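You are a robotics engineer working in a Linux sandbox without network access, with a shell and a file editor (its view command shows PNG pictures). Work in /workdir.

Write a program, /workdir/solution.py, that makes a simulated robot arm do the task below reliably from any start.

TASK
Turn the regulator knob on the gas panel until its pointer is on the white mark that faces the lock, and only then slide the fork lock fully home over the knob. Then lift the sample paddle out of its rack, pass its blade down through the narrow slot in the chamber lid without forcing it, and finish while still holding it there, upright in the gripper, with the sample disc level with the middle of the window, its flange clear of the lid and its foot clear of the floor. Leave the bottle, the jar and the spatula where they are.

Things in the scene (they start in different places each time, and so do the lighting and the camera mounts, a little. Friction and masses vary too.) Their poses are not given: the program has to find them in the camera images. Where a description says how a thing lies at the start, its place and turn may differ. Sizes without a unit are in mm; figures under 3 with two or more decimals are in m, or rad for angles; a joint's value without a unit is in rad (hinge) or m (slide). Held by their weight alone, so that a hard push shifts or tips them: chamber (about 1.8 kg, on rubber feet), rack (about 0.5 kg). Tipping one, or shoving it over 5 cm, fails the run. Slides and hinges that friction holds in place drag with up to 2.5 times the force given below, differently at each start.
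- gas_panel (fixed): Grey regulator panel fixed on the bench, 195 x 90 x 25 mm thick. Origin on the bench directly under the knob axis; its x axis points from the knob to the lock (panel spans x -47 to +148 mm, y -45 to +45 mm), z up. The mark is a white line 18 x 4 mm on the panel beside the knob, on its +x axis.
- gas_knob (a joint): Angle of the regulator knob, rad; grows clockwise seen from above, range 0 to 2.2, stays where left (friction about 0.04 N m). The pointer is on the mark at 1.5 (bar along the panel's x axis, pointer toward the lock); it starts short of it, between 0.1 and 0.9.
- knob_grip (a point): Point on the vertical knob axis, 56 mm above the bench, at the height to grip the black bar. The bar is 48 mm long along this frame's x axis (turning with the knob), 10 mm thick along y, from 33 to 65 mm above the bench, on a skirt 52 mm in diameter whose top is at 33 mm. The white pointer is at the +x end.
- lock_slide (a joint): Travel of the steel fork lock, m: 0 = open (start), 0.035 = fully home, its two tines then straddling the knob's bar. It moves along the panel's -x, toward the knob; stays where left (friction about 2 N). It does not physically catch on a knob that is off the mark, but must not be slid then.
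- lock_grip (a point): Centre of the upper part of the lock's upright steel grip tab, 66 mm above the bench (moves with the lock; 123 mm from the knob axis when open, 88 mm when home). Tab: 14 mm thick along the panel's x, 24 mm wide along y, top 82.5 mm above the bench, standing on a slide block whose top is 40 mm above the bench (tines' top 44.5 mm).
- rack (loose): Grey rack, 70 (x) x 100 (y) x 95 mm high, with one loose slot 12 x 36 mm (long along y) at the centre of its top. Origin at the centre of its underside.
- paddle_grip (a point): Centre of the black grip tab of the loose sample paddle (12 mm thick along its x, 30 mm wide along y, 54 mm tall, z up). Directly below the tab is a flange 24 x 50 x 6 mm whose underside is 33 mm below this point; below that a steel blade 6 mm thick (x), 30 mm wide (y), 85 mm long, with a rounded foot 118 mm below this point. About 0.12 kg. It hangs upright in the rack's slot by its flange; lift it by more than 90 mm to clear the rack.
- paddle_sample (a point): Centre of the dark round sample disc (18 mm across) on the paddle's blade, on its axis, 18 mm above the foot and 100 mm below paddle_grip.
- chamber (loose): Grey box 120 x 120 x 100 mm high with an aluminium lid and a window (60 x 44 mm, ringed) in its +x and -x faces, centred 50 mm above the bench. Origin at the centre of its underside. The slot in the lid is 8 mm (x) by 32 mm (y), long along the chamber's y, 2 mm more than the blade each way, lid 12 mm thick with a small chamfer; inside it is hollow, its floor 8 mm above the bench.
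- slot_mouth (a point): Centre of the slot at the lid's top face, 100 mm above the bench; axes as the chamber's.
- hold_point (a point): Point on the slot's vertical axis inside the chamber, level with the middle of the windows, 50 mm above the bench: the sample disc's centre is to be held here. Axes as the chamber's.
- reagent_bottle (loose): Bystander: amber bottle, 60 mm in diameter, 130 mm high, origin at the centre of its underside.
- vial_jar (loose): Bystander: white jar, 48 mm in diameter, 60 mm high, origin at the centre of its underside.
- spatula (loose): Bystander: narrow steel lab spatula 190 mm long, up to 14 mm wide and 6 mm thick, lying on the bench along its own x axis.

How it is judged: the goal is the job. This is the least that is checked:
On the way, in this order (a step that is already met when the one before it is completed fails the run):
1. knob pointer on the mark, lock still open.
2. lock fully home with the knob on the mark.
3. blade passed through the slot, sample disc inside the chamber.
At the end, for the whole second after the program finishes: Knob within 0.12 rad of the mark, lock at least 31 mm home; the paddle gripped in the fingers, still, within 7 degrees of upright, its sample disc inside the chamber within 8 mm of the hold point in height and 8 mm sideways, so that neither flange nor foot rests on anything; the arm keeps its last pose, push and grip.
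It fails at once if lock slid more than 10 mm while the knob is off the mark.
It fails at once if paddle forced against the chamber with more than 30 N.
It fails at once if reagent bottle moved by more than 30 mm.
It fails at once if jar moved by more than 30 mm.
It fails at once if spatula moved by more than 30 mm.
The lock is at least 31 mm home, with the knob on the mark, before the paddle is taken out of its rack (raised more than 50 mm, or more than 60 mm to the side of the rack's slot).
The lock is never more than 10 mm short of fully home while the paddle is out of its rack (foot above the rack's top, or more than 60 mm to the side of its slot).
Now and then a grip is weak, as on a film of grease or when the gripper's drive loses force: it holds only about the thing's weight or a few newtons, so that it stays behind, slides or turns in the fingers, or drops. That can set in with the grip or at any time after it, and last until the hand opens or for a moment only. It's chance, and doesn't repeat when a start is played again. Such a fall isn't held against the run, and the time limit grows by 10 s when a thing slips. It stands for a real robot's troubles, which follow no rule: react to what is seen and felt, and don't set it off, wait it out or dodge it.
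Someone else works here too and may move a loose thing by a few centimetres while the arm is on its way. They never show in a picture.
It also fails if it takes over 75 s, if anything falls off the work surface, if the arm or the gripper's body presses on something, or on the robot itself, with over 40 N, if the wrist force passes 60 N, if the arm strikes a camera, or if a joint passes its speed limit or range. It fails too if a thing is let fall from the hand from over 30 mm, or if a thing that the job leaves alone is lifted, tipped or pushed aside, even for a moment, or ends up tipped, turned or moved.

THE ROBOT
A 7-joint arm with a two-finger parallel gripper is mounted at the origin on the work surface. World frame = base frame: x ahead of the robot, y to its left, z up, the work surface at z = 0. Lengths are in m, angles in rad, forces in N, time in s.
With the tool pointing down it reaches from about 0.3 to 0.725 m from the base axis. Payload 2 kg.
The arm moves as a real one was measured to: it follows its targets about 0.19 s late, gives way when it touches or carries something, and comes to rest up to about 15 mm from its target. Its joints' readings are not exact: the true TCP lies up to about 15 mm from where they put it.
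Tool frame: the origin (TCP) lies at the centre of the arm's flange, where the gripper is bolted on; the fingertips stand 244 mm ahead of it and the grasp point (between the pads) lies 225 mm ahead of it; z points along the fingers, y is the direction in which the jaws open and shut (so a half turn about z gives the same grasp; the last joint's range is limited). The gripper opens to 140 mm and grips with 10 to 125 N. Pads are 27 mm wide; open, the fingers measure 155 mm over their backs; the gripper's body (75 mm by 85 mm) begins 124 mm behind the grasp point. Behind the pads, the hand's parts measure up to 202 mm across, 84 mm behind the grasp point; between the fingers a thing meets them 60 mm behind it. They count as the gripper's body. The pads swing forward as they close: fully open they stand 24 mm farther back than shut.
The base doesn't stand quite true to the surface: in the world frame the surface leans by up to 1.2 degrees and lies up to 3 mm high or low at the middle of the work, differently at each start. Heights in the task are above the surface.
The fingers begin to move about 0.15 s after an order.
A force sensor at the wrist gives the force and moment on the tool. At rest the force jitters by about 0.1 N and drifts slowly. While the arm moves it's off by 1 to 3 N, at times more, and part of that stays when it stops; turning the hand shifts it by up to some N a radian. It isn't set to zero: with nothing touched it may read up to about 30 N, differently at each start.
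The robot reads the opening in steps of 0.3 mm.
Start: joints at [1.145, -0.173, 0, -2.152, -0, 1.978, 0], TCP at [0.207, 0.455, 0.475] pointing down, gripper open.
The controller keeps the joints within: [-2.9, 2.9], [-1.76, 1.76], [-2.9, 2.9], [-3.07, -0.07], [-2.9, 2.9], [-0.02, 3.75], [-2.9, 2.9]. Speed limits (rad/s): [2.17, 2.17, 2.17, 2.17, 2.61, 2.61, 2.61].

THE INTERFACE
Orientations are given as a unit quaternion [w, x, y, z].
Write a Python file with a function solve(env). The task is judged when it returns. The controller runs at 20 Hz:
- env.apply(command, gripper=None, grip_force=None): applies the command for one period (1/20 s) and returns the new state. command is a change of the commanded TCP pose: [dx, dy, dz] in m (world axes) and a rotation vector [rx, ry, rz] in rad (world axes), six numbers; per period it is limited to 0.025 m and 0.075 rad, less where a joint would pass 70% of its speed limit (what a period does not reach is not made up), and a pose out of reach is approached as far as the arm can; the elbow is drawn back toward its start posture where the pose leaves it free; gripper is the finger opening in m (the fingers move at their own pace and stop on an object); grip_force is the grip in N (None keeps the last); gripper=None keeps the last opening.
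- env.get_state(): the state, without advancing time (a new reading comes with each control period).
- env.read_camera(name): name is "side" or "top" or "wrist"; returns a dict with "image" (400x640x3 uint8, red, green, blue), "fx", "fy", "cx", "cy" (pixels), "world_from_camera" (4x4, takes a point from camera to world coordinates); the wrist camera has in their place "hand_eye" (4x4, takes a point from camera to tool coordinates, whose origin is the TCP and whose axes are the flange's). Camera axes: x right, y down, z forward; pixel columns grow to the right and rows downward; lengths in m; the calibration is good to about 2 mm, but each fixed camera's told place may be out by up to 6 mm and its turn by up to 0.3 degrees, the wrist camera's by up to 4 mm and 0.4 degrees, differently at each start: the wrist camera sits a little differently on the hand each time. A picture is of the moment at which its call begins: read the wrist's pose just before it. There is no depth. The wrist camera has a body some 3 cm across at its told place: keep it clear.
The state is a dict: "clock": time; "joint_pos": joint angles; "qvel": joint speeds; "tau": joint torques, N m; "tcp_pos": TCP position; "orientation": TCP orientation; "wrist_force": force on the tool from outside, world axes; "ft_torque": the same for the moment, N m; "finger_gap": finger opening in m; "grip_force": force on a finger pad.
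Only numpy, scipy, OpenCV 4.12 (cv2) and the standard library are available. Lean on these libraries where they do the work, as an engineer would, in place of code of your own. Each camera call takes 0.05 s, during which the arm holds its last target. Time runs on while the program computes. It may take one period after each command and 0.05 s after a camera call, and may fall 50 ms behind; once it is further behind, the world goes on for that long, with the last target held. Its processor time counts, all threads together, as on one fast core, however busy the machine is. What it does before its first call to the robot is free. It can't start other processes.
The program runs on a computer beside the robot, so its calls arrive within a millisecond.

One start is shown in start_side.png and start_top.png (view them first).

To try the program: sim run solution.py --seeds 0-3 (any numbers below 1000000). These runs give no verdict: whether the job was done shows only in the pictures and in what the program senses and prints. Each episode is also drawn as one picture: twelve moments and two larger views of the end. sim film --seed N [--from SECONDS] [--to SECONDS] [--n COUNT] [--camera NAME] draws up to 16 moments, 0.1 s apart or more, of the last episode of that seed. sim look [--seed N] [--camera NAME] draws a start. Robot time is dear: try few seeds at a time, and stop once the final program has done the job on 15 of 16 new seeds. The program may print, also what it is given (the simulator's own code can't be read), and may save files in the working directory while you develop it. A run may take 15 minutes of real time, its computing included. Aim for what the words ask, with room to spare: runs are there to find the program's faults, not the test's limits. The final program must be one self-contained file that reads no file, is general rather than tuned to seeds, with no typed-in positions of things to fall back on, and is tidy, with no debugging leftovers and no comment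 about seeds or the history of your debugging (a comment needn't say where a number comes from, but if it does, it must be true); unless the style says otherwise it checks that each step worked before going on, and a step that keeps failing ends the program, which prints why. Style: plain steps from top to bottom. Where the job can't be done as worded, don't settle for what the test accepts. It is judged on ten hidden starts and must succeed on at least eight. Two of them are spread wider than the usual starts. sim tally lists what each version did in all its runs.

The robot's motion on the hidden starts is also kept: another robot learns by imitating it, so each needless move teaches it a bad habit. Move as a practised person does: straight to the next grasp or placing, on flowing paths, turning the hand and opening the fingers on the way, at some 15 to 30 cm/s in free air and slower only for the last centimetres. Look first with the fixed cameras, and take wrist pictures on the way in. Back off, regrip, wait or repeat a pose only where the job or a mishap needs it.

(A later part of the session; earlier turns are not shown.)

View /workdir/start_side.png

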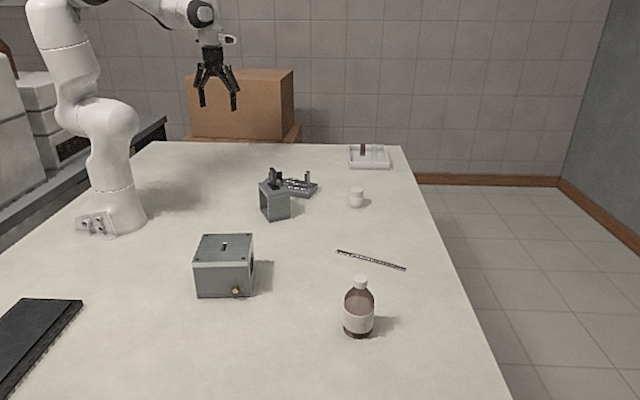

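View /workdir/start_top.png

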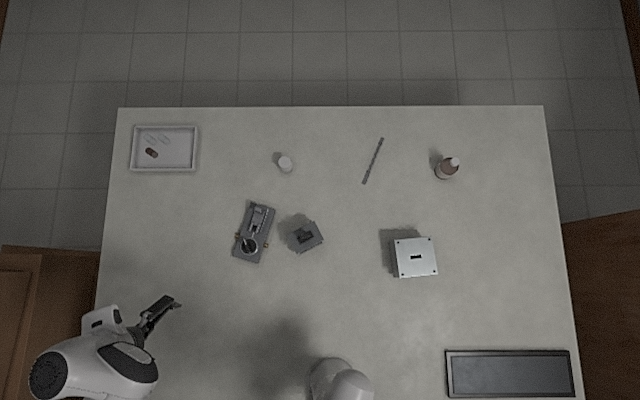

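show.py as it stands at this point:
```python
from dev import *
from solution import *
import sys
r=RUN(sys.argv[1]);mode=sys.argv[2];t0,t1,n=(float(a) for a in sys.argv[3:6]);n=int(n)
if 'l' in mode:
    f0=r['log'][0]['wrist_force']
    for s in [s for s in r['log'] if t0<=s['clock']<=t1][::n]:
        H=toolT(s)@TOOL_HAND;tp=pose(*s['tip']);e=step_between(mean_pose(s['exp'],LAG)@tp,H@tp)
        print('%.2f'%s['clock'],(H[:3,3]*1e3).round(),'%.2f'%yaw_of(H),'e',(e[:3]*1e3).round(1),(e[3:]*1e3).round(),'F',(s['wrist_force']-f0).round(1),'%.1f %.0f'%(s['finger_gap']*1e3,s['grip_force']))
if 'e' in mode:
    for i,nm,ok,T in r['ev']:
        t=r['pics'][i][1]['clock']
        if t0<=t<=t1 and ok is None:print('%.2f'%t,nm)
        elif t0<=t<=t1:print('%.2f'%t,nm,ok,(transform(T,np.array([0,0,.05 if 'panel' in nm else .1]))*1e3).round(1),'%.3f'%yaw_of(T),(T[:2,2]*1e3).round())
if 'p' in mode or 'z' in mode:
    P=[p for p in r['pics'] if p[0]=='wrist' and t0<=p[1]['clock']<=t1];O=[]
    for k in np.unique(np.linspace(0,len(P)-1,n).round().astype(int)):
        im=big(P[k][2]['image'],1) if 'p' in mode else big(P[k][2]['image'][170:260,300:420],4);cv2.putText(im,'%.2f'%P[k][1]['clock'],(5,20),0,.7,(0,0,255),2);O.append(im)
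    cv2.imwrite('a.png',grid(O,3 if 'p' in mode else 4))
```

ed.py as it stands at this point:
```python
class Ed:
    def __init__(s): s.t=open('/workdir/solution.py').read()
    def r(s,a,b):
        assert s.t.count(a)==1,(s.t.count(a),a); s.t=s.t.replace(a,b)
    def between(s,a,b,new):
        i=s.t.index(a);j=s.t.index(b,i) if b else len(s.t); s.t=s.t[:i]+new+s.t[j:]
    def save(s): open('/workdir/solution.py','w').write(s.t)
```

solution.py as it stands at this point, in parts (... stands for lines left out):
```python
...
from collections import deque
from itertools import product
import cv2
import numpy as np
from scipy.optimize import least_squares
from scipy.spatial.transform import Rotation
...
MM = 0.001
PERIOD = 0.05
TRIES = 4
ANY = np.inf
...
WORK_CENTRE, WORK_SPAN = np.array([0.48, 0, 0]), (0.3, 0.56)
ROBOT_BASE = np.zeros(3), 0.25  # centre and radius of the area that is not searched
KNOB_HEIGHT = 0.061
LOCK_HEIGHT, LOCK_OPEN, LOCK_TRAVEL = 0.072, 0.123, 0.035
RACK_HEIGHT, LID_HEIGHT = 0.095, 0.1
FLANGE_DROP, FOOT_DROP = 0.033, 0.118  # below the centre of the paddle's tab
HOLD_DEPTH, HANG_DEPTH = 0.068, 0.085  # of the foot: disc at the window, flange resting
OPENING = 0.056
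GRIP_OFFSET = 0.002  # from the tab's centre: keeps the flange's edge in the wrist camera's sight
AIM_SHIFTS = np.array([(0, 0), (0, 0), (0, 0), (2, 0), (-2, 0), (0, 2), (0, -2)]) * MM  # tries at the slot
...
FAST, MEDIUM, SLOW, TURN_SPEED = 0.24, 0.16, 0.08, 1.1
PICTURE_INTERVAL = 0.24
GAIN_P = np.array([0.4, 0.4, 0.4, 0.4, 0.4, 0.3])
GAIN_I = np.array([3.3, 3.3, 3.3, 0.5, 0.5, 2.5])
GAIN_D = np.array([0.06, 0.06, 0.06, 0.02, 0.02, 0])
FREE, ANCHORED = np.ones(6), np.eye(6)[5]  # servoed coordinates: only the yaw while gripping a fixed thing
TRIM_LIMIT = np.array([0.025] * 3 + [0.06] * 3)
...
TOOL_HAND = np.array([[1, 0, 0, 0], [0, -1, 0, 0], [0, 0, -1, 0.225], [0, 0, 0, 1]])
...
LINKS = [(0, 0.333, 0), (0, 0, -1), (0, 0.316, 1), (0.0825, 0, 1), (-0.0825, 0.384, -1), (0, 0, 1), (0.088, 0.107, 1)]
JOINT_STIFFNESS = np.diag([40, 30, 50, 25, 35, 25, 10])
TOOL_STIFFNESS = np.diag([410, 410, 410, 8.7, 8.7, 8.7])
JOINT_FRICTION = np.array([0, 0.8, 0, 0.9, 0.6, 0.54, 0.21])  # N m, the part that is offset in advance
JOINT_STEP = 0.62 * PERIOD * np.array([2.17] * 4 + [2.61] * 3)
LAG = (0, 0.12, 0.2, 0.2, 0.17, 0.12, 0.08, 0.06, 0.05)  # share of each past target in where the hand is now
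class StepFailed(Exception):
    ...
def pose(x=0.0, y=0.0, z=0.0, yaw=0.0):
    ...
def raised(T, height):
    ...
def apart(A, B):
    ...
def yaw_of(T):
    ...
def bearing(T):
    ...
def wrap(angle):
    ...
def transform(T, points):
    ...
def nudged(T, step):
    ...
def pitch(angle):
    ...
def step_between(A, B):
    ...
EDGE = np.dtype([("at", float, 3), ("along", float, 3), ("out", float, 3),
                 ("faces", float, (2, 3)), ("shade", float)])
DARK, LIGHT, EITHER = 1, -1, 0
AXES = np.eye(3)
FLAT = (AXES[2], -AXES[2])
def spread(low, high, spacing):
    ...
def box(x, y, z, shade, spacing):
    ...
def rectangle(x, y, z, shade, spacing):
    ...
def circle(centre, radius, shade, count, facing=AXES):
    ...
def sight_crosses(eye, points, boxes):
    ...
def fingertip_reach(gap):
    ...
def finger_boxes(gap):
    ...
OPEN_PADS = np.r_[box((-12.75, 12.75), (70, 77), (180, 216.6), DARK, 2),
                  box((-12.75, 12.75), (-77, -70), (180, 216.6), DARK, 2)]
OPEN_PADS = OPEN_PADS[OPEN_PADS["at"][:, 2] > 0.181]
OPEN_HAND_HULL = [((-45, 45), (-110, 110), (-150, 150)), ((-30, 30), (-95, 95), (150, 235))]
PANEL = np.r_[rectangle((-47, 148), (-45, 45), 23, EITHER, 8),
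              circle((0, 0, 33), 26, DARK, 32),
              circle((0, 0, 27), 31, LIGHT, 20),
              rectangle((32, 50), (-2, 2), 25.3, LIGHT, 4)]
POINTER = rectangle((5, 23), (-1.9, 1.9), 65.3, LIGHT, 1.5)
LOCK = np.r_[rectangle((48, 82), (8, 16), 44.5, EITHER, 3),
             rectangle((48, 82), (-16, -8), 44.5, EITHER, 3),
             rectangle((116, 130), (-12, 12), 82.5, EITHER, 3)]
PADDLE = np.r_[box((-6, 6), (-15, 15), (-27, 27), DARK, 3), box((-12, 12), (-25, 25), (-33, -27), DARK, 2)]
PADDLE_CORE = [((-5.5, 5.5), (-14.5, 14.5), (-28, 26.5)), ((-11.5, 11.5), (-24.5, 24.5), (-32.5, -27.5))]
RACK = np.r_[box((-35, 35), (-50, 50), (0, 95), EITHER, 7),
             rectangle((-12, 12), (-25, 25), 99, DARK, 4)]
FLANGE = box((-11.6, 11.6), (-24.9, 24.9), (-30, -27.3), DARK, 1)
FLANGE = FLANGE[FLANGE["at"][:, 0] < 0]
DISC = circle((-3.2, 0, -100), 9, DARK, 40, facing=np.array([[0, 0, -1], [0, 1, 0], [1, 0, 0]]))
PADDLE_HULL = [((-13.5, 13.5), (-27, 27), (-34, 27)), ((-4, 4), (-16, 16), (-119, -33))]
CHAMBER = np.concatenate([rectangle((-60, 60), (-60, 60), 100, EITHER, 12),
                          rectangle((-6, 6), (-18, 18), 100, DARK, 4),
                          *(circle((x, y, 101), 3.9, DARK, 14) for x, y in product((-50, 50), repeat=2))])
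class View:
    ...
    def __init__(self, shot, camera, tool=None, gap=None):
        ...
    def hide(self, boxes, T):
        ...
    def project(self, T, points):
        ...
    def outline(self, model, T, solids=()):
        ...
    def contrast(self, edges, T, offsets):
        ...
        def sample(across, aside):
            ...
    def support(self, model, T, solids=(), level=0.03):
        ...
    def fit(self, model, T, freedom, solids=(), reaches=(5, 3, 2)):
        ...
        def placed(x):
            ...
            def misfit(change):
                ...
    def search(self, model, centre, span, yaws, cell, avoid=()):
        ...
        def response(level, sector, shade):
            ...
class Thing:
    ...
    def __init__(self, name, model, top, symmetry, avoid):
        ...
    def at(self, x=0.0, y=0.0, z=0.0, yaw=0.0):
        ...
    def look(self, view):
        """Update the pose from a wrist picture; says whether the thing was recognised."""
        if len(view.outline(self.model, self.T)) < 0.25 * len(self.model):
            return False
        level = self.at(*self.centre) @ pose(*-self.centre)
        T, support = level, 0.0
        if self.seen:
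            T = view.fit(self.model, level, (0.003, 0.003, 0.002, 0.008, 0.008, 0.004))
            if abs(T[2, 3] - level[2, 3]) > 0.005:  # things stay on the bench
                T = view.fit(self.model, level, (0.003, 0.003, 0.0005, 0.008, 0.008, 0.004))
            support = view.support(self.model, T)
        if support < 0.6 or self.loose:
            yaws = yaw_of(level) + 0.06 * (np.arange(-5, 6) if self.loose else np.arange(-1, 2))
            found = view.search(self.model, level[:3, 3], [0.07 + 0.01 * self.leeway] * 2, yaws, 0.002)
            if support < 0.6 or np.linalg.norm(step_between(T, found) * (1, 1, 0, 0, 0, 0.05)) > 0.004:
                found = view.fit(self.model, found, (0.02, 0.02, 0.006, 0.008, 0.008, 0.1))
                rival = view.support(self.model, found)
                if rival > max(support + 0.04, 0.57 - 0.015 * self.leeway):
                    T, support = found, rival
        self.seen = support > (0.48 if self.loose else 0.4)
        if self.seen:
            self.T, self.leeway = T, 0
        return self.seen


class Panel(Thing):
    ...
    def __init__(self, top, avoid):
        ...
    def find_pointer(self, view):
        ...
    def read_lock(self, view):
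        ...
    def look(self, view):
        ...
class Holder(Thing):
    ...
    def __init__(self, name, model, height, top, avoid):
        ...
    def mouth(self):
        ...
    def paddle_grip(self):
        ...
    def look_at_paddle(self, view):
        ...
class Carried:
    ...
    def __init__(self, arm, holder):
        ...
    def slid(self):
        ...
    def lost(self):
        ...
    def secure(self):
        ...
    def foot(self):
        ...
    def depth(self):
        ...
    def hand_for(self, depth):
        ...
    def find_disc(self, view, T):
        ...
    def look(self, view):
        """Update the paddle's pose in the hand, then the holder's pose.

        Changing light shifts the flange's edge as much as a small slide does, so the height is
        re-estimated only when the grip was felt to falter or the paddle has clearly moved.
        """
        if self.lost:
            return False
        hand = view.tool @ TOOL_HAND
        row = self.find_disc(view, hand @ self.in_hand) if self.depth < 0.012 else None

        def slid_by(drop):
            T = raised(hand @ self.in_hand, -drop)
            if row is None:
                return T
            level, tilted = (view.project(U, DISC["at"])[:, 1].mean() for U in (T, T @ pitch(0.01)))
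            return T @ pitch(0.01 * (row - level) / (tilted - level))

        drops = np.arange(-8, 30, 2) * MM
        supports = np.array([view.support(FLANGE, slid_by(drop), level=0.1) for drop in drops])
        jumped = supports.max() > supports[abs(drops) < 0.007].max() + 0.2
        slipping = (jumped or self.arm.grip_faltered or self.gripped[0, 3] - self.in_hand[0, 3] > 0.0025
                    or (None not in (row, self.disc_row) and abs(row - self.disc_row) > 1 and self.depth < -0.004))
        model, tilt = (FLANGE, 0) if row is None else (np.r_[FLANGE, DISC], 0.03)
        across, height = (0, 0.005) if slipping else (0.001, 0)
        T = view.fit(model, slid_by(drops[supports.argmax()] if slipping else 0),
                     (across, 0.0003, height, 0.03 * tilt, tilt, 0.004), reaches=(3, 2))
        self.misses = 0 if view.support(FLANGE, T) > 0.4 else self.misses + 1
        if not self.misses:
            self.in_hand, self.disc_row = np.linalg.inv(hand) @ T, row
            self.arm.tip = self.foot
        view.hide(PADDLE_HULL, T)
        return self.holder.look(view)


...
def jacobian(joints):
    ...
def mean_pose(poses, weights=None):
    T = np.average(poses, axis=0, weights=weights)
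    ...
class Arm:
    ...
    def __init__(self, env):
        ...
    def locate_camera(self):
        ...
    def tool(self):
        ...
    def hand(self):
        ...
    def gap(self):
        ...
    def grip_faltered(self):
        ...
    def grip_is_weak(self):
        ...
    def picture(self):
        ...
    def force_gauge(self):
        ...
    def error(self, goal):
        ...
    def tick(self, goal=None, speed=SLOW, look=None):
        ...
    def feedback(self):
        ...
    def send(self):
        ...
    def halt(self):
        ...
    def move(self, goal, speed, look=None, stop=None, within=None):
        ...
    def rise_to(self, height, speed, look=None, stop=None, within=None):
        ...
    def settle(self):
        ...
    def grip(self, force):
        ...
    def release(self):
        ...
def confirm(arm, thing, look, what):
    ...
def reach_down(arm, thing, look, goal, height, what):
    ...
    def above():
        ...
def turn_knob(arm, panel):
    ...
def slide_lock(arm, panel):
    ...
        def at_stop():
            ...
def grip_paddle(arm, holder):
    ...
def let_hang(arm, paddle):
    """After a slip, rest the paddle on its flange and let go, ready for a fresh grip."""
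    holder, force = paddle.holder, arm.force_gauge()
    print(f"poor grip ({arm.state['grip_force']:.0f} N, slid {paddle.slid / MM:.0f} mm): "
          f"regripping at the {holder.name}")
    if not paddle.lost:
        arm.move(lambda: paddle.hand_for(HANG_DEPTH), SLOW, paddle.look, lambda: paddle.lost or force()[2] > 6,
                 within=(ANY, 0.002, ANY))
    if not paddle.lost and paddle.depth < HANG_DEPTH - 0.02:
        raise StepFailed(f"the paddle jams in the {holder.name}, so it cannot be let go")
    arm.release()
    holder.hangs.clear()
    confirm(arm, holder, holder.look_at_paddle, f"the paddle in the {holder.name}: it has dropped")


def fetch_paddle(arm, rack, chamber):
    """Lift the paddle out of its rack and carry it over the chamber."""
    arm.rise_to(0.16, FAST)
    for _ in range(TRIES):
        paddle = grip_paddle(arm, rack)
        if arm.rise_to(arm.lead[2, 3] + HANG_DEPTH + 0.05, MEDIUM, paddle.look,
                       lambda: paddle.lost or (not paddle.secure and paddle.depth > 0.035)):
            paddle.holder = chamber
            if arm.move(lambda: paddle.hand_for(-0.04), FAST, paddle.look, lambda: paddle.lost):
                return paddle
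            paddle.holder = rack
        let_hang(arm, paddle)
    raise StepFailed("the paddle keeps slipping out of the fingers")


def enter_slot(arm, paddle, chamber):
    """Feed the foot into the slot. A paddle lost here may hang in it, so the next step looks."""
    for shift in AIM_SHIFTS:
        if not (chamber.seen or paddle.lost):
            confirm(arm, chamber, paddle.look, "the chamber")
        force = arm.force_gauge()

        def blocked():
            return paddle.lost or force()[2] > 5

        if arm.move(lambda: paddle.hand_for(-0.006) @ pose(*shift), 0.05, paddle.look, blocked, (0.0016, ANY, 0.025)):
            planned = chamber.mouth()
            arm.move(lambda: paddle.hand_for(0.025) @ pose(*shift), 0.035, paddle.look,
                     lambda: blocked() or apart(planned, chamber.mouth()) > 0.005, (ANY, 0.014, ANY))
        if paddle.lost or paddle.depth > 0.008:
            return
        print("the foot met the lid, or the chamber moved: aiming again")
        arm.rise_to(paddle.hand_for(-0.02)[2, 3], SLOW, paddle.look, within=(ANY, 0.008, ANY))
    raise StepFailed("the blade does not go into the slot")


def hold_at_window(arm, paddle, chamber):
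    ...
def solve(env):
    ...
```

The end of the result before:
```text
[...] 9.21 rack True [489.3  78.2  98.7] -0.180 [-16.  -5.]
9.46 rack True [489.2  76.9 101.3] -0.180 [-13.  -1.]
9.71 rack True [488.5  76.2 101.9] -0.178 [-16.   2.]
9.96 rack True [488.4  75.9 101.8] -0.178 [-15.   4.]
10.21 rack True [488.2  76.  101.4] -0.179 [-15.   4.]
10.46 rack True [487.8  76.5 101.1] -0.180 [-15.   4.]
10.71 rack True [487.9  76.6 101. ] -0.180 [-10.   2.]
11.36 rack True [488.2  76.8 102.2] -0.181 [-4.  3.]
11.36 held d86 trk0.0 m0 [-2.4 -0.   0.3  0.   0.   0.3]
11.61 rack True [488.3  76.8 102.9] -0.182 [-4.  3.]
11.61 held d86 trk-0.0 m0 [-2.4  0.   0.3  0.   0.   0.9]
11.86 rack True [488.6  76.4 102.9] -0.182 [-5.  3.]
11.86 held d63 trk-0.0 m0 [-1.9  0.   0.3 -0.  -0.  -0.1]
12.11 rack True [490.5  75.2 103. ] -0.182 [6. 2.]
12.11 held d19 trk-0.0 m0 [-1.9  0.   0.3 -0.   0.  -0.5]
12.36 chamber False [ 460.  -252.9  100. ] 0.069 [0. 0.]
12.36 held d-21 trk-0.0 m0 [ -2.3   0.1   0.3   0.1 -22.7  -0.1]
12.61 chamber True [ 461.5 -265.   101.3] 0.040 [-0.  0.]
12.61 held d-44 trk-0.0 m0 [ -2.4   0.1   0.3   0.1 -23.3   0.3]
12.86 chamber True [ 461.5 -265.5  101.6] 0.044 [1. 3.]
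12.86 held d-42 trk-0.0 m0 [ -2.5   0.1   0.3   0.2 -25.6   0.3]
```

```bash
cd /workdir && cat dev.py; ls -lt data/run*.pkl | head -30; cat > riv.py <<'P'
from dev import *
from solution import *
import sys
for seed in sys.argv[1:]:
    r=RUN(seed);prev={}
    for i,nm,ok,T in r['ev']:
        if nm not in('rack','chamber'): continue
        if nm in prev and prev[nm][0]:
            n,st,shot=r['pics'][i];tool=toolT(st);v=View(shot,tool@r['he'],tool,st['finger_gap'])
            held=[e for e in r['ev'] if e[0]==i and e[2] is None]
            if held: v.hide(PADDLE_HULL,tool@TOOL_HAND@held[0][3])
            M=RACK if nm=='rack' else CHAMBER;c=M['at'].mean(0);P=prev[nm][1]
            level=pose(*transform(P,c),yaw_of(P))@pose(*-c)
            A=v.fit(M,level,(0.003,0.003,0.002,0.008,0.008,0.004));s=v.support(M,A)
            f=v.search(M,level[:3,3],[.07]*2,yaw_of(level)+.06*np.arange(-5,6),.002)
            f=v.fit(M,f,(0.02,0.02,0.006,0.008,0.008,0.1));d=np.linalg.norm((transform(f,c)-transform(A,c))[:2])
            if d>.003 or (s<.6) or seed=='102': print(seed,'%.2f'%st['clock'],nm,'held' if held else '','z%.0f'%((tool[2,3]-.225)*1e3),'s %.2f rival %.2f d %.1f'%(s,v.support(M,f),d*1e3),len(v.outline(M,A)),len(v.outline(M,f)))
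        prev[nm]=ok,T
P
python3 riv.py 102 3 12 13 14 15 16 17 18 19 20
```

```text
import pickle,cv2,numpy as np
np.set_printoptions(precision=4,suppress=True,linewidth=160)
def L(s): return pickle.load(open(f'data/start{s}.pkl','rb'))
def ortho(c,z,x0=.25,x1=.85,y0=-.5,y1=.5,r=.001):
    K=np.array([[c['fx'],0,c['cx']],[0,c['fy'],c['cy']],[0,0,1]])
    P=K@np.linalg.inv(c['world_from_camera'])[:3]
    A=np.array([[0,-r,x1],[-r,0,y1],[0,0,z],[0,0,1]])
    return cv2.warpPerspective(c['image'],P@A,(int((y1-y0)/r),int((x1-x0)/r)),flags=cv2.INTER_CUBIC|cv2.WARP_INVERSE_MAP)
from scipy.spatial.transform import Rotation as Ro
def toolT(s):
    T=np.eye(4);T[:3,:3]=Ro.from_quat(s['orientation'],scalar_first=True).as_matrix();T[:3,3]=s['tcp_pos'];return T
def big(im,f=2): return cv2.resize((255*(im[...,::-1]/255.)**.7).astype(np.uint8),None,fx=f,fy=f,interpolation=cv2.INTER_CUBIC)
def draw(im,v,m,T,f=2,col=(0,0,255),solids=()):
    for p in v.project(T,v.outline(m,T,solids)['at']): cv2.circle(im,np.rint(((p+.5)*f-.5)*16).astype(int),16,col,-1,cv2.LINE_AA,4)
def rect(img,v,T,z,x,y,r=.00025):
    A=T@np.array([[r,0,x[0]/1e3],[0,r,y[0]/1e3],[0,0,z/1e3],[0,0,1]])
    o=cv2.warpPerspective(big(img,1),v.P@A,(int((x[1]-x[0])/1e3/r),int((y[1]-y[0])/1e3/r)),flags=cv2.INTER_CUBIC|cv2.WARP_INVERSE_MAP)
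    for a in range(x[0],x[1],10):
        for b in range(y[0],y[1],10): cv2.circle(o,(round((a-x[0])/1e3/r),round((b-y[0])/1e3/r)),2 if a%50==0 and b%50==0 else 1,(0,0,255),-1)
    return o
def grid(ims,n):
    ims=list(ims)+[ims[0]*0]*(-len(ims)%n);return np.vstack([np.hstack(ims[i:i+n]) for i in range(0,len(ims),n)])
def RUN(sd):
    r=pickle.load(open(f'data/run{sd}.pkl','rb'))
    for p in r['pics']:
        if p[2]['image'].ndim<3: p[2]['image']=cv2.imdecode(p[2]['image'],1)
    return r
-rw-r--r-- 1 agent agent  5625990 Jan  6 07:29 data/run102.pkl
-rw-r--r-- 1 agent agent  5054813 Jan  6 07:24 data/run20.pkl
-rw-r--r-- 1 agent agent  9873920 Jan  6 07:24 data/run14.pkl
-rw-r--r-- 1 agent agent  6411930 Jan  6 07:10 data/run19.pkl
-rw-r--r-- 1 agent agent  5511289 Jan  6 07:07 data/run18.pkl
-rw-r--r-- 1 agent agent  6038360 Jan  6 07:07 data/run15.pkl
-rw-r--r-- 1 agent agent  6103974 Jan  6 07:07 data/run17.pkl
-rw-r--r-- 1 agent agent  5599137 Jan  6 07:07 data/run16.pkl
-rw-r--r-- 1 agent agent  6542740 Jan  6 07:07 data/run3.pkl
-rw-r--r-- 1 agent agent  5460180 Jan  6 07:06 data/run13.pkl
-rw-r--r-- 1 agent agent  5732246 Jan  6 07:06 data/run12.pkl
-rw-r--r-- 1 agent agent  7314099 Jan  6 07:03 data/run11.pkl
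-rw-r--r-- 1 agent agent  5478915 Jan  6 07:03 data/run10.pkl
-rw-r--r-- 1 agent agent  6981599 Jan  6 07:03 data/run9.pkl
-rw-r--r-- 1 agent agent  6222936 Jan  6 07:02 data/run8.pkl
-rw-r--r-- 1 agent agent  5338894 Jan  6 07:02 data/run2.pkl
-rw-r--r-- 1 agent agent  6491097 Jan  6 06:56 data/run7.pkl
-rw-r--r-- 1 agent agent  5727937 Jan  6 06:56 data/run6.pkl
-rw-r--r-- 1 agent agent 51118955 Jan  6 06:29 data/run4.pkl
-rw-r--r-- 1 agent agent 43392407 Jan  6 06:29 data/run5.pkl
-rw-r--r-- 1 agent agent 52591873 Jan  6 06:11 data/run1.pkl
-rw-r--r-- 1 agent agent 48741588 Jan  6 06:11 data/run0.pkl
102 8.96 rack  z139 s 0.61 rival 0.61 d 0.9 84 83
102 9.21 rack  z173 s 0.67 rival 0.59 d 0.9 97 99
102 9.46 rack  z184 s 0.69 rival 0.71 d 0.7 92 92
102 9.71 rack  z200 s 0.70 rival 0.71 d 0.2 103 103
102 9.96 rack  z203 s 0.72 rival 0.73 d 0.1 107 107
102 10.21 rack  z182 s 0.68 rival 0.67 d 0.0 102 103
102 10.46 rack  z162 s 0.68 rival 0.68 d 0.0 101 101
102 10.71 rack  z143 s 0.74 rival 0.74 d 0.4 97 97
102 11.36 rack held z129 s 0.76 rival 0.81 d 0.1 56 56
102 11.61 rack held z129 s 0.75 rival 0.78 d 1.7 56 57
102 11.86 rack held z153 s 0.71 rival 0.74 d 0.3 64 64
102 12.11 rack held z197 s 0.64 rival 0.64 d 0.6 78 80
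102 12.86 chamber held z262 s 0.98 rival 0.98 d 0.6 93 93
102 13.11 chamber held z262 s 0.98 rival 0.98 d 0.1 120 120
102 13.36 chamber held z261 s 0.98 rival 0.98 d 0.1 120 120
102 13.61 chamber held z261 s 0.97 rival 0.97 d 0.1 116 115
102 13.86 chamber held z259 s 0.96 rival 0.97 d 0.0 94 95
102 14.11 chamber held z253 s 0.04 rival 0.90 d 26.9 82 97
102 14.36 chamber held z241 s 0.90 rival 0.90 d 0.0 97 97
102 14.61 chamber held z232 s 0.90 rival 0.90 d 0.0 96 96
102 14.86 chamber held z227 s 0.91 rival 0.91 d 0.0 95 95
102 15.11 chamber held z223 s 0.92 rival 0.92 d 0.0 82 82
102 15.36 chamber held z223 s 0.92 rival 0.92 d 0.0 81 81
102 15.61 chamber held z220 s 0.90 rival 0.90 d 0.0 75 76
102 15.86 chamber held z211 s 0.91 rival 0.91 d 0.0 72 72
102 16.11 chamber held z202 s 0.91 rival 0.91 d 0.0 57 57
102 16.36 chamber held z193 s 0.88 rival 0.88 d 0.0 57 57
102 16.61 chamber held z181 s 0.89 rival 0.89 d 0.0 56 56
102 16.86 chamber held z165 s 0.85 rival 0.85 d 0.0 53 53
102 17.11 chamber held z152 s 0.89 rival 0.89 d 0.0 51 51
102 17.41 chamber held z148 s 0.85 rival 0.85 d 0.0 51 51
3 12.78 rack held z150 s 0.58 rival 0.52 d 2.2 64 67
3 13.03 rack held z195 s 0.54 rival 0.55 d 0.4 81 81
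3 14.28 chamber held z266 s 0.05 rival 0.87 d 22.1 92 96
12 12.86 rack held z136 s 0.75 rival 0.67 d 3.1 58 63
12 13.61 rack held z203 s 0.57 rival 0.59 d 0.4 78 78
13 10.58 rack  z196 s 0.71 rival 0.74 d 4.0 103 104
13 13.23 rack held z202 s 0.58 rival 0.44 d 6.8 83 83
14 21.68 rack  z159 s 0.63 rival 0.62 d 3.6 96 98
14 22.68 rack  z131 s 0.68 rival 0.50 d 3.7 96 96
14 23.98 rack held z200 s 0.58 rival 0.58 d 0.1 81 81
15 10.72 rack  z199 s 0.57 rival 0.54 d 2.0 107 107
15 15.32 chamber held z259 s 0.78 rival 0.79 d 3.4 78 82
16 9.47 rack  z174 s 0.60 rival 0.58 d 1.2 99 100
16 14.38 chamber held z271 s 0.14 rival 0.90 d 17.7 98 99
18 13.67 rack held z199 s 0.54 rival 0.58 d 0.6 78 78
19 12.43 rack  z195 s 0.57 rival 0.65 d 1.3 112 112
19 12.68 rack  z200 s 0.55 rival 0.55 d 0.8 112 112
19 15.32 rack held z197 s 0.55 rival 0.57 d 0.5 81 82
20 10.86 rack  z189 s 0.60 rival 0.66 d 8.4 92 95
20 11.11 rack  z198 s 0.61 rival 0.70 d 3.5 94 93
20 11.61 rack  z204 s 0.53 rival 0.67 d 3.4 103 102
20 15.46 rack  z268 s 0.70 rival 0.65 d 3.2 74 78
```

```bash
cd /workdir && python3 show.py 102 lp 10.3 11.4 3; cat > riv2.py <<'P'
from dev import *
from solution import *
import sys,copy
rng=np.random.default_rng(0)
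for seed in sys.argv[1:]:
    r=RUN(seed);prev=None
    for i,nm,ok,T in r['ev']:
        if nm!='rack': continue
        n,st,shot=r['pics'][i];tool=toolT(st)
        if prev is not None and st['finger_gap']>.04 and tool[2,3]-.225<.19:
            out=[]
            for k in range(12):
                im=np.clip(shot['image']+rng.normal(0,1.5,shot['image'].shape),0,255).astype(np.uint8)
                v=View(dict(shot,image=im),tool@r['he'],tool,st['finger_gap'])
                h=Holder.__new__(Holder);h.model=RACK;h.centre=RACK['at'].mean(0);h.seen=True;h.leeway=0
                h.T=nudged(prev,rng.normal(0,1,6)*[.001,.001,.001,0,0,.003]);h.look(v)
                out.append(np.linalg.norm(transform(h.T,h.centre)-transform(T,h.centre))*1e3)
            if max(out)>5: print(seed,'%.2f'%st['clock'],round((tool[2,3]-.225)*1e3),np.round(out))
        prev=T if ok else None
P
python3 riv2.py 102 3 12 13 14 15 16 17 18 19 20 11 10 9 8
```

View /workdir/a.png

```text
10.31 [490.  76. 173.] -0.16 e [-0.9  1.4 -1.5] [-2.  2.  3.] F [-0.2 -0.1 -0.5] 55.9 0
10.46 [490.  76. 162.] -0.16 e [-0.7  1.2 -1.1] [-2.  3.  1.] F [0.6 1.  0.1] 55.9 0
10.66 [490.  77. 146.] -0.15 e [-0.4  1.1 -0.7] [-1.  3.  1.] F [-0.4  0.   0.2] 55.9 0
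10.86 [489.  76. 133.] -0.15 e [-0.8  0.1 -1.7] [-2.  4.  0.] F [ 0.4  0.4 -0.3] 55.9 0
11.01 [489.  76. 128.] -0.15 e [-0.8  0.1 -1.7] [-3.  6. -0.] F [ 0.4  0.8 -0. ] 55.9 0
11.16 [489.  77. 128.] -0.15 e [-0.6  0.1 -0.8] [-3.  6. -0.] F [0.5 0.6 0.3] 46.1 0
11.31 [490.  77. 129.] -0.15 e [0.3 0.3 0. ] [-2.  3. -0.] F [ 0.3  0.9 -0.8] 28.4 59
16 9.47 174 [2. 9. 6. 6. 6. 6. 4. 6. 6. 4. 4. 4.]
20 10.86 189 [13. 11. 11.  9. 15. 10. 11. 14. 12. 15.  9. 14.]
10 9.93 185 [1. 7. 7. 5. 3. 5. 7. 7. 5. 6. 7. 0.]
```

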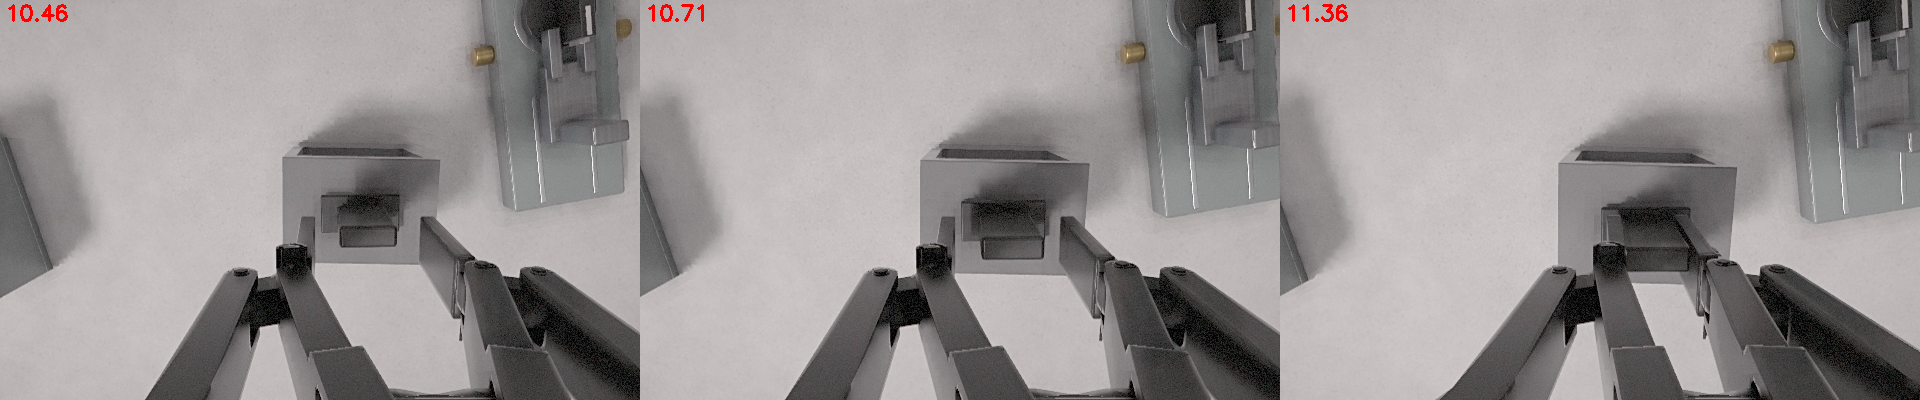

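```bash
cd /workdir && cat > rep.py <<'P'
from dev import *
from solution import *
import sys,time
from multiprocessing import Pool
def one(seed):
    rng=np.random.default_rng(0)
    r=RUN(seed);ev=[]
    for e in r['ev']:
        if e[1]=='rack':
            if r['pics'][e[0]][1]['finger_gap']<.04: break
            ev.append(e)
    c=RACK['at'].mean(0);truth=ev[-1][3]
    pz=[e for e in r['ev'] if 'panel' in e[1]][-1][3];cz=[e for e in r['ev'] if e[1]=='chamber'][-1][3]
    ts=r['pics'][0][2];top=View(ts,ts['world_from_camera'])
    top.hide(OPEN_HAND_HULL,toolT(r['pics'][0][1]))
    import copy
    p=Panel(top,[ROBOT_BASE]);ch=Holder('chamber',CHAMBER,LID_HEIGHT,top,[ROBOT_BASE,p.footprint]);h0=Holder('rack',RACK,RACK_HEIGHT,top,[ROBOT_BASE,p.footprint,ch.footprint])
    out=[];mid=[];tm=[]
    for k in range(14):
        h=copy.deepcopy(h0);kick=[0]*8+[-14,-10,-7,7,10,14];kick=kick[k]*1e-3;w=0
        for j,(i,nm,ok,T) in enumerate(ev):
            n,st,shot=r['pics'][i];tool=toolT(st)
            im=np.clip(shot['image']+rng.normal(0,1.5,shot['image'].shape),0,255).astype(np.uint8)
            t=time.process_time();v=View(dict(shot,image=im),tool@r['he'],tool,st['finger_gap']);h.look_at_paddle(v);tm.append(time.process_time()-t)
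            if j==len(ev)-6:
                ray=h.mouth()[:3,3]-v.eye;h.T=nudged(h.T,np.r_[ray/ray[2]*kick+[0,.2*kick,0],0,0,0])
            if j>=len(ev)-3: w=max(w,np.linalg.norm(h.mouth()[:3,3]-transform(truth,np.array([0,0,.095])))*1e3)
        out.append(w)
    return '%4s panel %5.1f rack %5.1f chamber %5.1f'%(seed,transform(pz,PANEL['at'].mean(0))[2]*1e3-PANEL['at'].mean(0)[2]*1e3,transform(truth,np.array([0,0,.095]))[2]*1e3-95,transform(cz,np.array([0,0,.1]))[2]*1e3-100)+' '+str(np.round(out).astype(int))+' %.0f ms'%(np.percentile(tm,90)*1e3)
if __name__=='__main__':
    for s in Pool(4).map(one,sys.argv[1:]): print(s)
P
nproc; OMP_NUM_THREADS=1 OPENBLAS_NUM_THREADS=1 python3 rep.py 102 3 12 13 14 15 16 17 18 19 20 11 10 9 8 2 7 6
```

```text
4
 102 panel  -1.1 rack   1.0 chamber  -1.4 [2 1 1 2 2 1 2 1 8 1 1 1 1 2] 25 ms
   3 panel  -2.1 rack  -1.1 chamber  -1.6 [ 1  1  1  1  1  1  1  1 11  1  1  1  1 15] 22 ms
  12 panel  -4.9 rack   7.2 chamber   6.5 [1 1 1 1 1 1 1 1 1 2 2 1 2 5] 27 ms
  13 panel   2.1 rack   5.3 chamber   3.2 [1 1 1 1 1 1 1 1 1 1 1 1 1 1] 25 ms
  14 panel  -2.2 rack   4.2 chamber   3.0 [1 1 1 1 1 1 1 1 1 1 2 7 1 1] 25 ms
  15 panel   0.1 rack  -3.8 chamber   1.7 [ 2  1  1  1  2  2  2  2 12  4  3  1  1  1] 26 ms
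  16 panel  -0.7 rack   7.1 chamber   9.4 [1 1 1 1 1 1 1 1 1 1 1 2 1 1] 28 ms
  17 panel   3.9 rack  -0.0 chamber   2.9 [1 1 1 1 1 1 1 1 1 1 1 1 1 1] 20 ms
  18 panel   2.1 rack   3.3 chamber   3.9 [1 1 1 1 1 1 1 1 1 1 1 1 1 1] 21 ms
  19 panel   2.0 rack   0.6 chamber   3.2 [1 1 1 1 1 1 1 1 2 5 2 1 1 1] 25 ms
  20 panel  -5.3 rack   7.1 chamber  -4.0 [ 1  2  2  2  2  2  2  2  6 13 12  1  2  1] 26 ms
  11 panel  -6.3 rack   1.9 chamber  -1.5 [2 2 2 2 2 2 2 2 1 6 1 1 1 1] 23 ms
  10 panel   6.3 rack   6.6 chamber   4.7 [1 1 1 1 1 1 1 1 1 1 1 1 1 1] 25 ms
   9 panel  -2.5 rack  10.8 chamber   6.6 [1 1 1 1 1 1 1 1 1 1 1 1 1 1] 23 ms
   8 panel   1.3 rack   5.9 chamber   3.6 [2 2 2 2 2 2 2 2 3 2 2 1 1 1] 22 ms
   2 panel   2.7 rack   3.0 chamber   0.4 [1 1 1 1 1 1 1 1 1 1 1 1 1 1] 29 ms
   7 panel   7.0 rack   3.5 chamber   1.1 [ 2  1  2  1  1  1  1  1 39  2  4  1  1  1] 28 ms
   6 panel   4.2 rack   7.2 chamber   6.1 [1 1 1 1 1 1 1 1 1 1 1 1 1 1] 23 ms
```

```bash
cd /workdir && cp solution.py v58.py && python3 - <<'P'
from ed import Ed
e=Ed()
e.between('''            found = view.search(self.model, level[:3, 3]''','''        self.seen = support >''','''            found = view.search(self.model, level[:3, 3] * (1, 1, 0), [0.07 + 0.01 * self.leeway] * 2, yaws, 0.002)
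            found = view.fit(self.model, found, (0.02, 0.02, 0.006, 0.008, 0.008, 0.1), reaches=(10, 5, 2))
            rival = view.support(self.model, found)
            if rival > max(support + 0.04, 0.57 - 0.015 * self.leeway):
                T, support = found, rival
''')
e.save()
P
OMP_NUM_THREADS=1 OPENBLAS_NUM_THREADS=1 python3 rep.py 102 3 12 13 14 15 16 17 18 19 20 11 10 9 8 2 7 6
```

```text
 102 panel  -1.1 rack   1.0 chamber  -1.4 [1 1 1 1 1 1 1 1 1 1 1 1 2 1] 29 ms
   3 panel  -2.1 rack  -1.1 chamber  -1.6 [1 1 1 1 1 1 1 1 1 1 1 1 1 1] 29 ms
  12 panel  -4.9 rack   7.2 chamber   6.5 [1 1 1 1 1 1 1 1 1 1 1 1 1 1] 28 ms
  13 panel   2.1 rack   5.3 chamber   3.2 [1 1 1 1 1 1 1 1 1 1 1 1 1 1] 26 ms
  14 panel  -2.2 rack   4.2 chamber   3.0 [1 1 1 1 1 1 1 1 1 1 1 1 1 1] 28 ms
  15 panel   0.1 rack  -3.8 chamber   1.7 [1 1 1 1 1 1 1 1 1 1 1 1 1 1] 29 ms
  16 panel  -0.7 rack   7.1 chamber   9.4 [1 1 1 1 1 1 1 1 1 1 1 1 1 1] 30 ms
  17 panel   3.9 rack  -0.0 chamber   2.9 [1 1 1 1 1 1 1 1 1 1 1 1 1 1] 28 ms
  18 panel   2.1 rack   3.3 chamber   3.9 [1 1 1 1 1 1 1 1 1 1 1 1 1 1] 27 ms
  19 panel   2.0 rack   0.6 chamber   3.2 [1 1 1 1 1 1 1 1 1 1 2 1 1 2] 27 ms
  20 panel  -5.3 rack   7.1 chamber  -4.0 [2 2 2 2 2 2 2 2 2 2 2 1 1 2] 28 ms
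  11 panel  -6.3 rack   1.9 chamber  -1.5 [1 1 1 1 1 1 1 1 1 1 1 1 1 1] 27 ms
  10 panel   6.3 rack   6.6 chamber   4.7 [1 1 1 1 1 1 1 1 2 2 1 1 1 2] 29 ms
   9 panel  -2.5 rack  10.8 chamber   6.6 [1 1 1 1 1 1 1 1 1 1 1 1 1 1] 29 ms
   8 panel   1.3 rack   5.9 chamber   3.6 [1 1 1 2 1 2 1 2 2 2 2 2 2 2] 28 ms
   2 panel   2.7 rack   3.0 chamber   0.4 [1 1 1 1 1 1 1 1 1 1 1 1 1 1] 27 ms
   7 panel   7.0 rack   3.5 chamber   1.1 [1 2 2 2 2 2 2 1 1 1 2 1 1 2] 27 ms
   6 panel   4.2 rack   7.2 chamber   6.1 [1 1 1 1 1 1 1 1 1 1 1 1 1 1] 28 ms
```

```bash
cd /workdir && cat > rep2.py <<'P'
from dev import *
import sys,time,copy,importlib
globals().update(vars(importlib.import_module(sys.argv[1])));__name__='__main__'
from multiprocessing import Pool
def one(seed):
    rng=np.random.default_rng(0);r=RUN(seed)
    ts=r['pics'][0][2];top=View(ts,ts['world_from_camera']);top.hide(OPEN_HAND_HULL,toolT(r['pics'][0][1]))
    p=Panel(top,[ROBOT_BASE]);ch=Holder('chamber',CHAMBER,LID_HEIGHT,top,[ROBOT_BASE,p.footprint]);rk=Holder('rack',RACK,RACK_HEIGHT,top,[ROBOT_BASE,p.footprint,ch.footprint])
    res={t.name:[0,0] for t in (p,ch,rk)};tm=[]
    for k in range(3):
        th={t.name:copy.deepcopy(t) for t in (p,ch,rk)}
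        for i,nm,ok,T in r['ev']:
            if ok is None: continue
            n,st,shot=r['pics'][i];tool=toolT(st)
            im=np.clip(shot['image']+rng.normal(0,k*.8,shot['image'].shape),0,255).astype(np.uint8)
            t=time.process_time();v=View(dict(shot,image=im),tool@r['he'],tool,st['finger_gap'])
            held=[e for e in r['ev'] if e[0]==i and e[2] is None]
            if held: v.hide(PADDLE_HULL,tool@TOOL_HAND@held[0][3])
            h=th[nm];o=Thing.look(h,v);tm.append(time.process_time()-t)
            if o and ok: res[nm][0]=max(res[nm][0],round(np.linalg.norm(transform(h.T,h.centre)-transform(T,h.centre))*1e3))
            if ok and not o: res[nm][1]+=1
    return seed,res,round(max(tm)*1e3)
for s in Pool(4).map(one,sys.argv[2:]): print(s)
P
export OMP_NUM_THREADS=1 OPENBLAS_NUM_THREADS=1; for m in v58 solution; do echo $m; python3 rep2.py $m 102 3 12 13 14 15 16 17 18 19 20 11 10 9 8 2; done
```

```text
v58
('102', {'gas panel': [1, 0], 'chamber': [0, 0], 'rack': [4, 0]}, 23)
('3', {'gas panel': [0, 0], 'chamber': [0, 0], 'rack': [0, 0]}, 22)
('12', {'gas panel': [2, 0], 'chamber': [0, 0], 'rack': [0, 0]}, 24)
('13', {'gas panel': [9, 0], 'chamber': [0, 0], 'rack': [1, 0]}, 27)
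('14', {'gas panel': [5, 0], 'chamber': [0, 0], 'rack': [0, 0]}, 26)
('15', {'gas panel': [1, 0], 'chamber': [4, 0], 'rack': [4, 0]}, 29)
('16', {'gas panel': [1, 0], 'chamber': [0, 0], 'rack': [0, 0]}, 29)
('17', {'gas panel': [2, 0], 'chamber': [0, 0], 'rack': [0, 0]}, 26)
('18', {'gas panel': [6, 0], 'chamber': [0, 0], 'rack': [5, 0]}, 28)
('19', {'gas panel': [3, 0], 'chamber': [0, 0], 'rack': [19, 0]}, 32)
('20', {'gas panel': [2, 0], 'chamber': [0, 0], 'rack': [12, 0]}, 24)
('11', {'gas panel': [2, 0], 'chamber': [1, 0], 'rack': [2, 0]}, 25)
('10', {'gas panel': [2, 0], 'chamber': [0, 0], 'rack': [7, 0]}, 26)
('9', {'gas panel': [1, 0], 'chamber': [4, 0], 'rack': [3, 0]}, 22)
('8', {'gas panel': [1, 0], 'chamber': [1, 0], 'rack': [9, 0]}, 29)
('2', {'gas panel': [2, 0], 'chamber': [1, 0], 'rack': [1, 0]}, 22)
solution
('102', {'gas panel': [3, 0], 'chamber': [0, 0], 'rack': [8, 0]}, 26)
('3', {'gas panel': [1, 0], 'chamber': [0, 0], 'rack': [1, 0]}, 24)
('12', {'gas panel': [6, 0], 'chamber': [1, 0], 'rack': [2, 0]}, 24)
('13', {'gas panel': [10, 0], 'chamber': [1, 0], 'rack': [0, 0]}, 31)
('14', {'gas panel': [5, 0], 'chamber': [0, 0], 'rack': [6, 0]}, 25)
('15', {'gas panel': [2, 0], 'chamber': [5, 0], 'rack': [3, 0]}, 27)
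('16', {'gas panel': [1, 0], 'chamber': [1, 0], 'rack': [21, 0]}, 26)
('17', {'gas panel': [4, 3], 'chamber': [0, 0], 'rack': [1, 0]}, 26)
('18', {'gas panel': [8, 0], 'chamber': [0, 0], 'rack': [3, 0]}, 31)
('19', {'gas panel': [2, 0], 'chamber': [0, 0], 'rack': [20, 0]}, 29)
('20', {'gas panel': [1, 0], 'chamber': [0, 0], 'rack': [12, 0]}, 25)
('11', {'gas panel': [2, 0], 'chamber': [1, 0], 'rack': [3, 0]}, 30)
('10', {'gas panel': [4, 0], 'chamber': [1, 0], 'rack': [22, 0]}, 31)
('9', {'gas panel': [1, 0], 'chamber': [4, 0], 'rack': [4, 0]}, 32)
('8', {'gas panel': [1, 0], 'chamber': [1, 0], 'rack': [10, 0]}, 30)
('2', {'gas panel': [2, 0], 'chamber': [1, 0], 'rack': [1, 0]}, 31)
```

```bash
cd /workdir && sed -i "s/^            if ok and not o: res.*/&\n            d=(transform(h.T,h.centre)-transform(T,h.centre))*1e3\n            if k==1 and ((ok and not o) or np.linalg.norm(d)>4): print(seed,nm,'%.2f'%st['clock'],ok,o,'pos',(transform(h.T,h.centre)*1e3-[0,0,h.centre[2]*1e3]).round(),'d',d.round(),'sup %.2f old %.2f'%(v.support(h.model,h.T),v.support(h.model,T)),len(v.outline(h.model,h.T)),'hand',((tool@TOOL_HAND)[:3,3]*1e3).round())/" rep2.py; export OMP_NUM_THREADS=1 OPENBLAS_NUM_THREADS=1; python3 rep2.py solution 102 12 13 14 16 17 18 19 20 10 8 | sort -k1,1 -k2,2 | grep -v '^('
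```

```text
10 rack 10.18 True True pos [ 436. -107.    8.] d [-0.  2.  5.] sup 0.67 old 0.61 110 hand [470.  22. 191.]
10 rack 12.23 False True pos [ 440. -104.  -12.] d [  5.   4. -19.] sup 0.61 old 0.51 58 hand [ 435. -108.  134.]
10 rack 12.48 True True pos [ 440. -104.  -13.] d [  5.   5. -21.] sup 0.60 old 0.58 58 hand [ 435. -108.  135.]
10 rack 12.73 False True pos [ 440. -105.  -14.] d [  5.   4. -22.] sup 0.52 old 0.48 70 hand [ 437. -109.  159.]
10 rack 12.98 False False pos [ 440. -105.  -14.] d [  5.   4. -22.] sup 0.40 old 0.35 84 hand [ 438. -108.  203.]
10 rack 9.93 True True pos [ 437. -105.    8.] d [-1.  2.  7.] sup 0.68 old 0.60 105 hand [486.  80. 185.]
102 rack 9.21 True True pos [492.  77.  -9.] d [ 2. -2. -8.] sup 0.66 old 0.66 98 hand [474. 215. 173.]
13 gas panel 1.33 True True pos [578. 309.   1.] d [ 6. -0. -8.] sup 0.56 old 0.59 101 hand [299. 419. 213.]
13 gas panel 1.58 True True pos [577. 309.   1.] d [ 5.  0. -7.] sup 0.62 old 0.59 112 hand [349. 396. 192.]
13 gas panel 1.83 True True pos [575. 308.   2.] d [ 3.  0. -4.] sup 0.65 old 0.62 121 hand [401. 377. 175.]
14 gas panel 0.48 True True pos [443. 195.  -7.] d [ 3. -2. -4.] sup 0.79 old 0.80 46 hand [207. 456. 251.]
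14 gas panel 0.73 True True pos [444. 195.  -8.] d [ 3. -2. -4.] sup 0.82 old 0.80 48 hand [209. 454. 249.]
14 gas panel 0.98 True True pos [443. 195.  -9.] d [ 3. -2. -4.] sup 0.81 old 0.84 53 hand [234. 428. 233.]
14 rack 14.28 True True pos [ 457. -201.    6.] d [0. 1. 6.] sup 0.77 old 0.69 99 hand [467.   8. 184.]
16 rack 11.88 True True pos [450.  92. -13.] d [  3.   0. -20.] sup 0.76 old 0.71 58 hand [448.  93. 135.]
16 rack 12.12 True True pos [450.  92. -14.] d [  4.   0. -21.] sup 0.75 old 0.68 58 hand [448.  93. 136.]
16 rack 12.38 False True pos [451.  92. -15.] d [  4.  -0. -22.] sup 0.65 old 0.56 68 hand [449.  93. 160.]
16 rack 12.62 False True pos [452.  91. -17.] d [  5.  -1. -24.] sup 0.54 old 0.33 83 hand [450.  94. 204.]
16 rack 9.47 False True pos [449.  91.   5.] d [ 4.  0. 10.] sup 0.74 old 0.45 100 hand [537. 230. 174.]
17 gas panel 0.53 True False pos [488. 294.   0.] d [-23.   4.  -4.] sup 0.20 old 0.64 96 hand [207. 456. 251.]
18 gas panel 0.47 True True pos [461. 338.   5.] d [-2.  1.  6.] sup 0.68 old 0.68 113 hand [207. 456. 251.]
18 gas panel 0.72 True True pos [461. 337.   6.] d [-3.  1.  6.] sup 0.70 old 0.72 113 hand [209. 455. 250.]
18 gas panel 0.97 True True pos [460. 337.   8.] d [-3.  1.  7.] sup 0.62 old 0.64 121 hand [241. 439. 231.]
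18 gas panel 1.22 True True pos [460. 337.   9.] d [-2.  0.  4.] sup 0.67 old 0.66 134 hand [290. 412. 200.]
19 rack 15.32 True True pos [ 519. -250.    3.] d [-1.  1. 20.] sup 0.62 old 0.55 78 hand [ 520. -249.  197.]
20 rack 10.86 True True pos [ 570. -210.    1.] d [2. 8. 8.] sup 0.61 old 0.66 92 hand [544. -10. 189.]
20 rack 11.11 True True pos [ 568. -212.    3.] d [1. 2. 4.] sup 0.69 old 0.70 90 hand [550. -69. 198.]
20 rack 11.36 True True pos [ 566. -210.    6.] d [1. 3. 8.] sup 0.64 old 0.64 86 hand [ 556. -128.  198.]
8 rack 10.88 True True pos [ 448. -215.   10.] d [-3.  5.  9.] sup 0.71 old 0.67 112 hand [433. -45. 195.]
8 rack 11.38 True True pos [ 448. -219.    4.] d [ 1. -1. -6.] sup 0.66 old 0.60 110 hand [ 440. -166.  206.]
8 rack 11.62 True True pos [ 446. -219.    4.] d [ 1.  0. -4.] sup 0.69 old 0.67 110 hand [ 445. -208.  213.]
```

```bash
cd /workdir && python3 - <<'P'
from ed import Ed
e=Ed()
e.r('''            yaws = yaw_of(level) + 0.06 * (np.arange(-5, 6) if self.loose else np.arange(-1, 2))
''','''            turns, reaches = (5, (10, 5, 2)) if self.loose else (1, (5, 3, 2))
            yaws = yaw_of(level) + 0.06 * np.arange(-turns, turns + 1)
''')
e.r('0.1), reaches=(10, 5, 2))','0.1), reaches=reaches)')
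e.r('''        """Update the pose from a wrist picture; says whether the thing was recognised."""''',
'''        """Update the pose from a wrist picture; says whether the thing was recognised.

        The pose followed so far competes with a fresh search, in case it was wrong or the thing was moved.
        """''')
e.r('''"""Update the paddle's pose in the hand, then the holder's pose.''','''"""Update the paddle's pose in the hand.''')
e.r('''        if self.lost:
            return False
        hand = view''','''        if self.lost:
            return
        hand = view''')
e.r('''        view.hide(PADDLE_HULL, T)
        return self.holder.look(view)
''','''
    def look_ahead(self, view):
        """Like look(), and also update the holder's pose; says whether the holder was recognised."""
        self.look(view)
        view.hide(PADDLE_HULL, view.tool @ TOOL_HAND @ self.in_hand)
        return self.holder.look(view)
''')
e.r('FAST, paddle.look, lambda: paddle.lost)','FAST, paddle.look_ahead, lambda: paddle.lost)')
i=e.t.index('def enter_slot');e.t=e.t[:i]+e.t[i:].replace('paddle.look','paddle.look_ahead')
e.r('0.05, paddle.look_ahead, blocked, (0.0016, ANY, 0.025)):','0.05, paddle.look_ahead, blocked,\n                    (0.0016, ANY, 0.025)):')
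e.save()
P
awk 'length>120{print FILENAME": "FNR}' solution.py; grep -n 'paddle.look' solution.py
export OMP_NUM_THREADS=1 OPENBLAS_NUM_THREADS=1; python3 rep2.py solution 102 12 13 14 16 17 18 19 20 10 8 | grep '^('; sim run solution.py --seeds 104-107
```

```text
815:        arm.move(lambda: paddle.hand_for(HANG_DEPTH), SLOW, paddle.look, lambda: paddle.lost or force()[2] > 6,
829:        if arm.rise_to(arm.lead[2, 3] + HANG_DEPTH + 0.05, MEDIUM, paddle.look,
832:            if arm.move(lambda: paddle.hand_for(-0.04), FAST, paddle.look_ahead, lambda: paddle.lost):
843:            confirm(arm, chamber, paddle.look_ahead, "the chamber")
849:        if arm.move(lambda: paddle.hand_for(-0.006) @ pose(*shift), 0.05, paddle.look_ahead, blocked,
852:            arm.move(lambda: paddle.hand_for(0.025) @ pose(*shift), 0.035, paddle.look_ahead,
857:        arm.rise_to(paddle.hand_for(-0.02)[2, 3], SLOW, paddle.look_ahead, within=(ANY, 0.008, ANY))
868:        if not arm.move(lambda: paddle.hand_for(HOLD_DEPTH), 0.06, paddle.look_ahead,
871:            arm.rise_to(arm.lead[2, 3] + 0.005, SLOW, paddle.look_ahead, within=(0.002, 0.002, ANY))
873:        paddle.look_ahead(arm.picture())
('102', {'gas panel': [1, 0], 'chamber': [0, 0], 'rack': [8, 0]}, 28)
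('12', {'gas panel': [2, 0], 'chamber': [1, 0], 'rack': [2, 0]}, 27)
('13', {'gas panel': [9, 0], 'chamber': [1, 0], 'rack': [0, 0]}, 30)
('14', {'gas panel': [5, 0], 'chamber': [0, 0], 'rack': [6, 0]}, 27)
('16', {'gas panel': [1, 0], 'chamber': [1, 0], 'rack': [21, 0]}, 28)
('17', {'gas panel': [2, 0], 'chamber': [0, 0], 'rack': [1, 0]}, 31)
('18', {'gas panel': [1, 0], 'chamber': [0, 0], 'rack': [3, 0]}, 33)
('19', {'gas panel': [2, 0], 'chamber': [0, 0], 'rack': [20, 0]}, 28)
('20', {'gas panel': [2, 0], 'chamber': [0, 0], 'rack': [12, 0]}, 26)
('10', {'gas panel': [2, 0], 'chamber': [1, 0], 'rack': [22, 0]}, 31)
('8', {'gas panel': [1, 0], 'chamber': [1, 0], 'rack': [10, 0]}, 27)
seed 104: ran (22.34 s, 0.49 s of it while the program computed)
  peaks (forces smoothed over 0.04 s; joint_speed as a share of its limit): {'wrist_N': 11.67, 'joint_speed': 0.42}
  printed:
    knob +0.007 rad from the mark
    lock 34.5 mm home, knob +0.009 rad from the mark
    poor grip (6 N, slid 1 mm): regripping at the rack
    holding the disc -0.3 mm from the window's middle
seed 105: ran (20.74 s, 0.44 s of it while the program computed)
  peaks (forces smoothed over 0.04 s; joint_speed as a share of its limit): {'wrist_N': 14.83, 'joint_speed': 0.42}; upsets: ['chamber was moved 29 mm at 15.0 s']
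  printed:
    knob +0.024 rad from the mark
    lock 35.5 mm home, knob -0.006 rad from the mark
    the foot met the lid, or the chamber moved: aiming again
    holding the disc -0.4 mm from the window's middle
seed 106: ran (20.28 s, 0.48 s of it while the program computed)
  peaks (forces smoothed over 0.04 s; joint_speed as a share of its limit): {'wrist_N': 14.89, 'joint_speed': 0.41}
  printed:
    knob +0.010 rad from the mark
    lock 35.0 mm home, knob +0.014 rad from the mark
    holding the disc -0.3 mm from the window's middle
seed 107: ran (18.47 s, 0.47 s of it while the program computed)
  peaks (forces smoothed over 0.04 s; joint_speed as a share of its limit): {'wrist_N': 16.98, 'joint_speed': 0.42}
  printed:
    knob +0.019 rad from the mark
    lock 35.5 mm home, knob +0.017 rad from the mark
    holding the disc -0.3 mm from the window's middle
seed 104 drawn, picture: /workdir/pics/film_63_104.png
seed 105 drawn, picture: /workdir/pics/film_63_105.png
seed 106 drawn, picture: /workdir/pics/film_63_106.png
seed 107 drawn, picture: /workdir/pics/film_63_107.png
4 run
```

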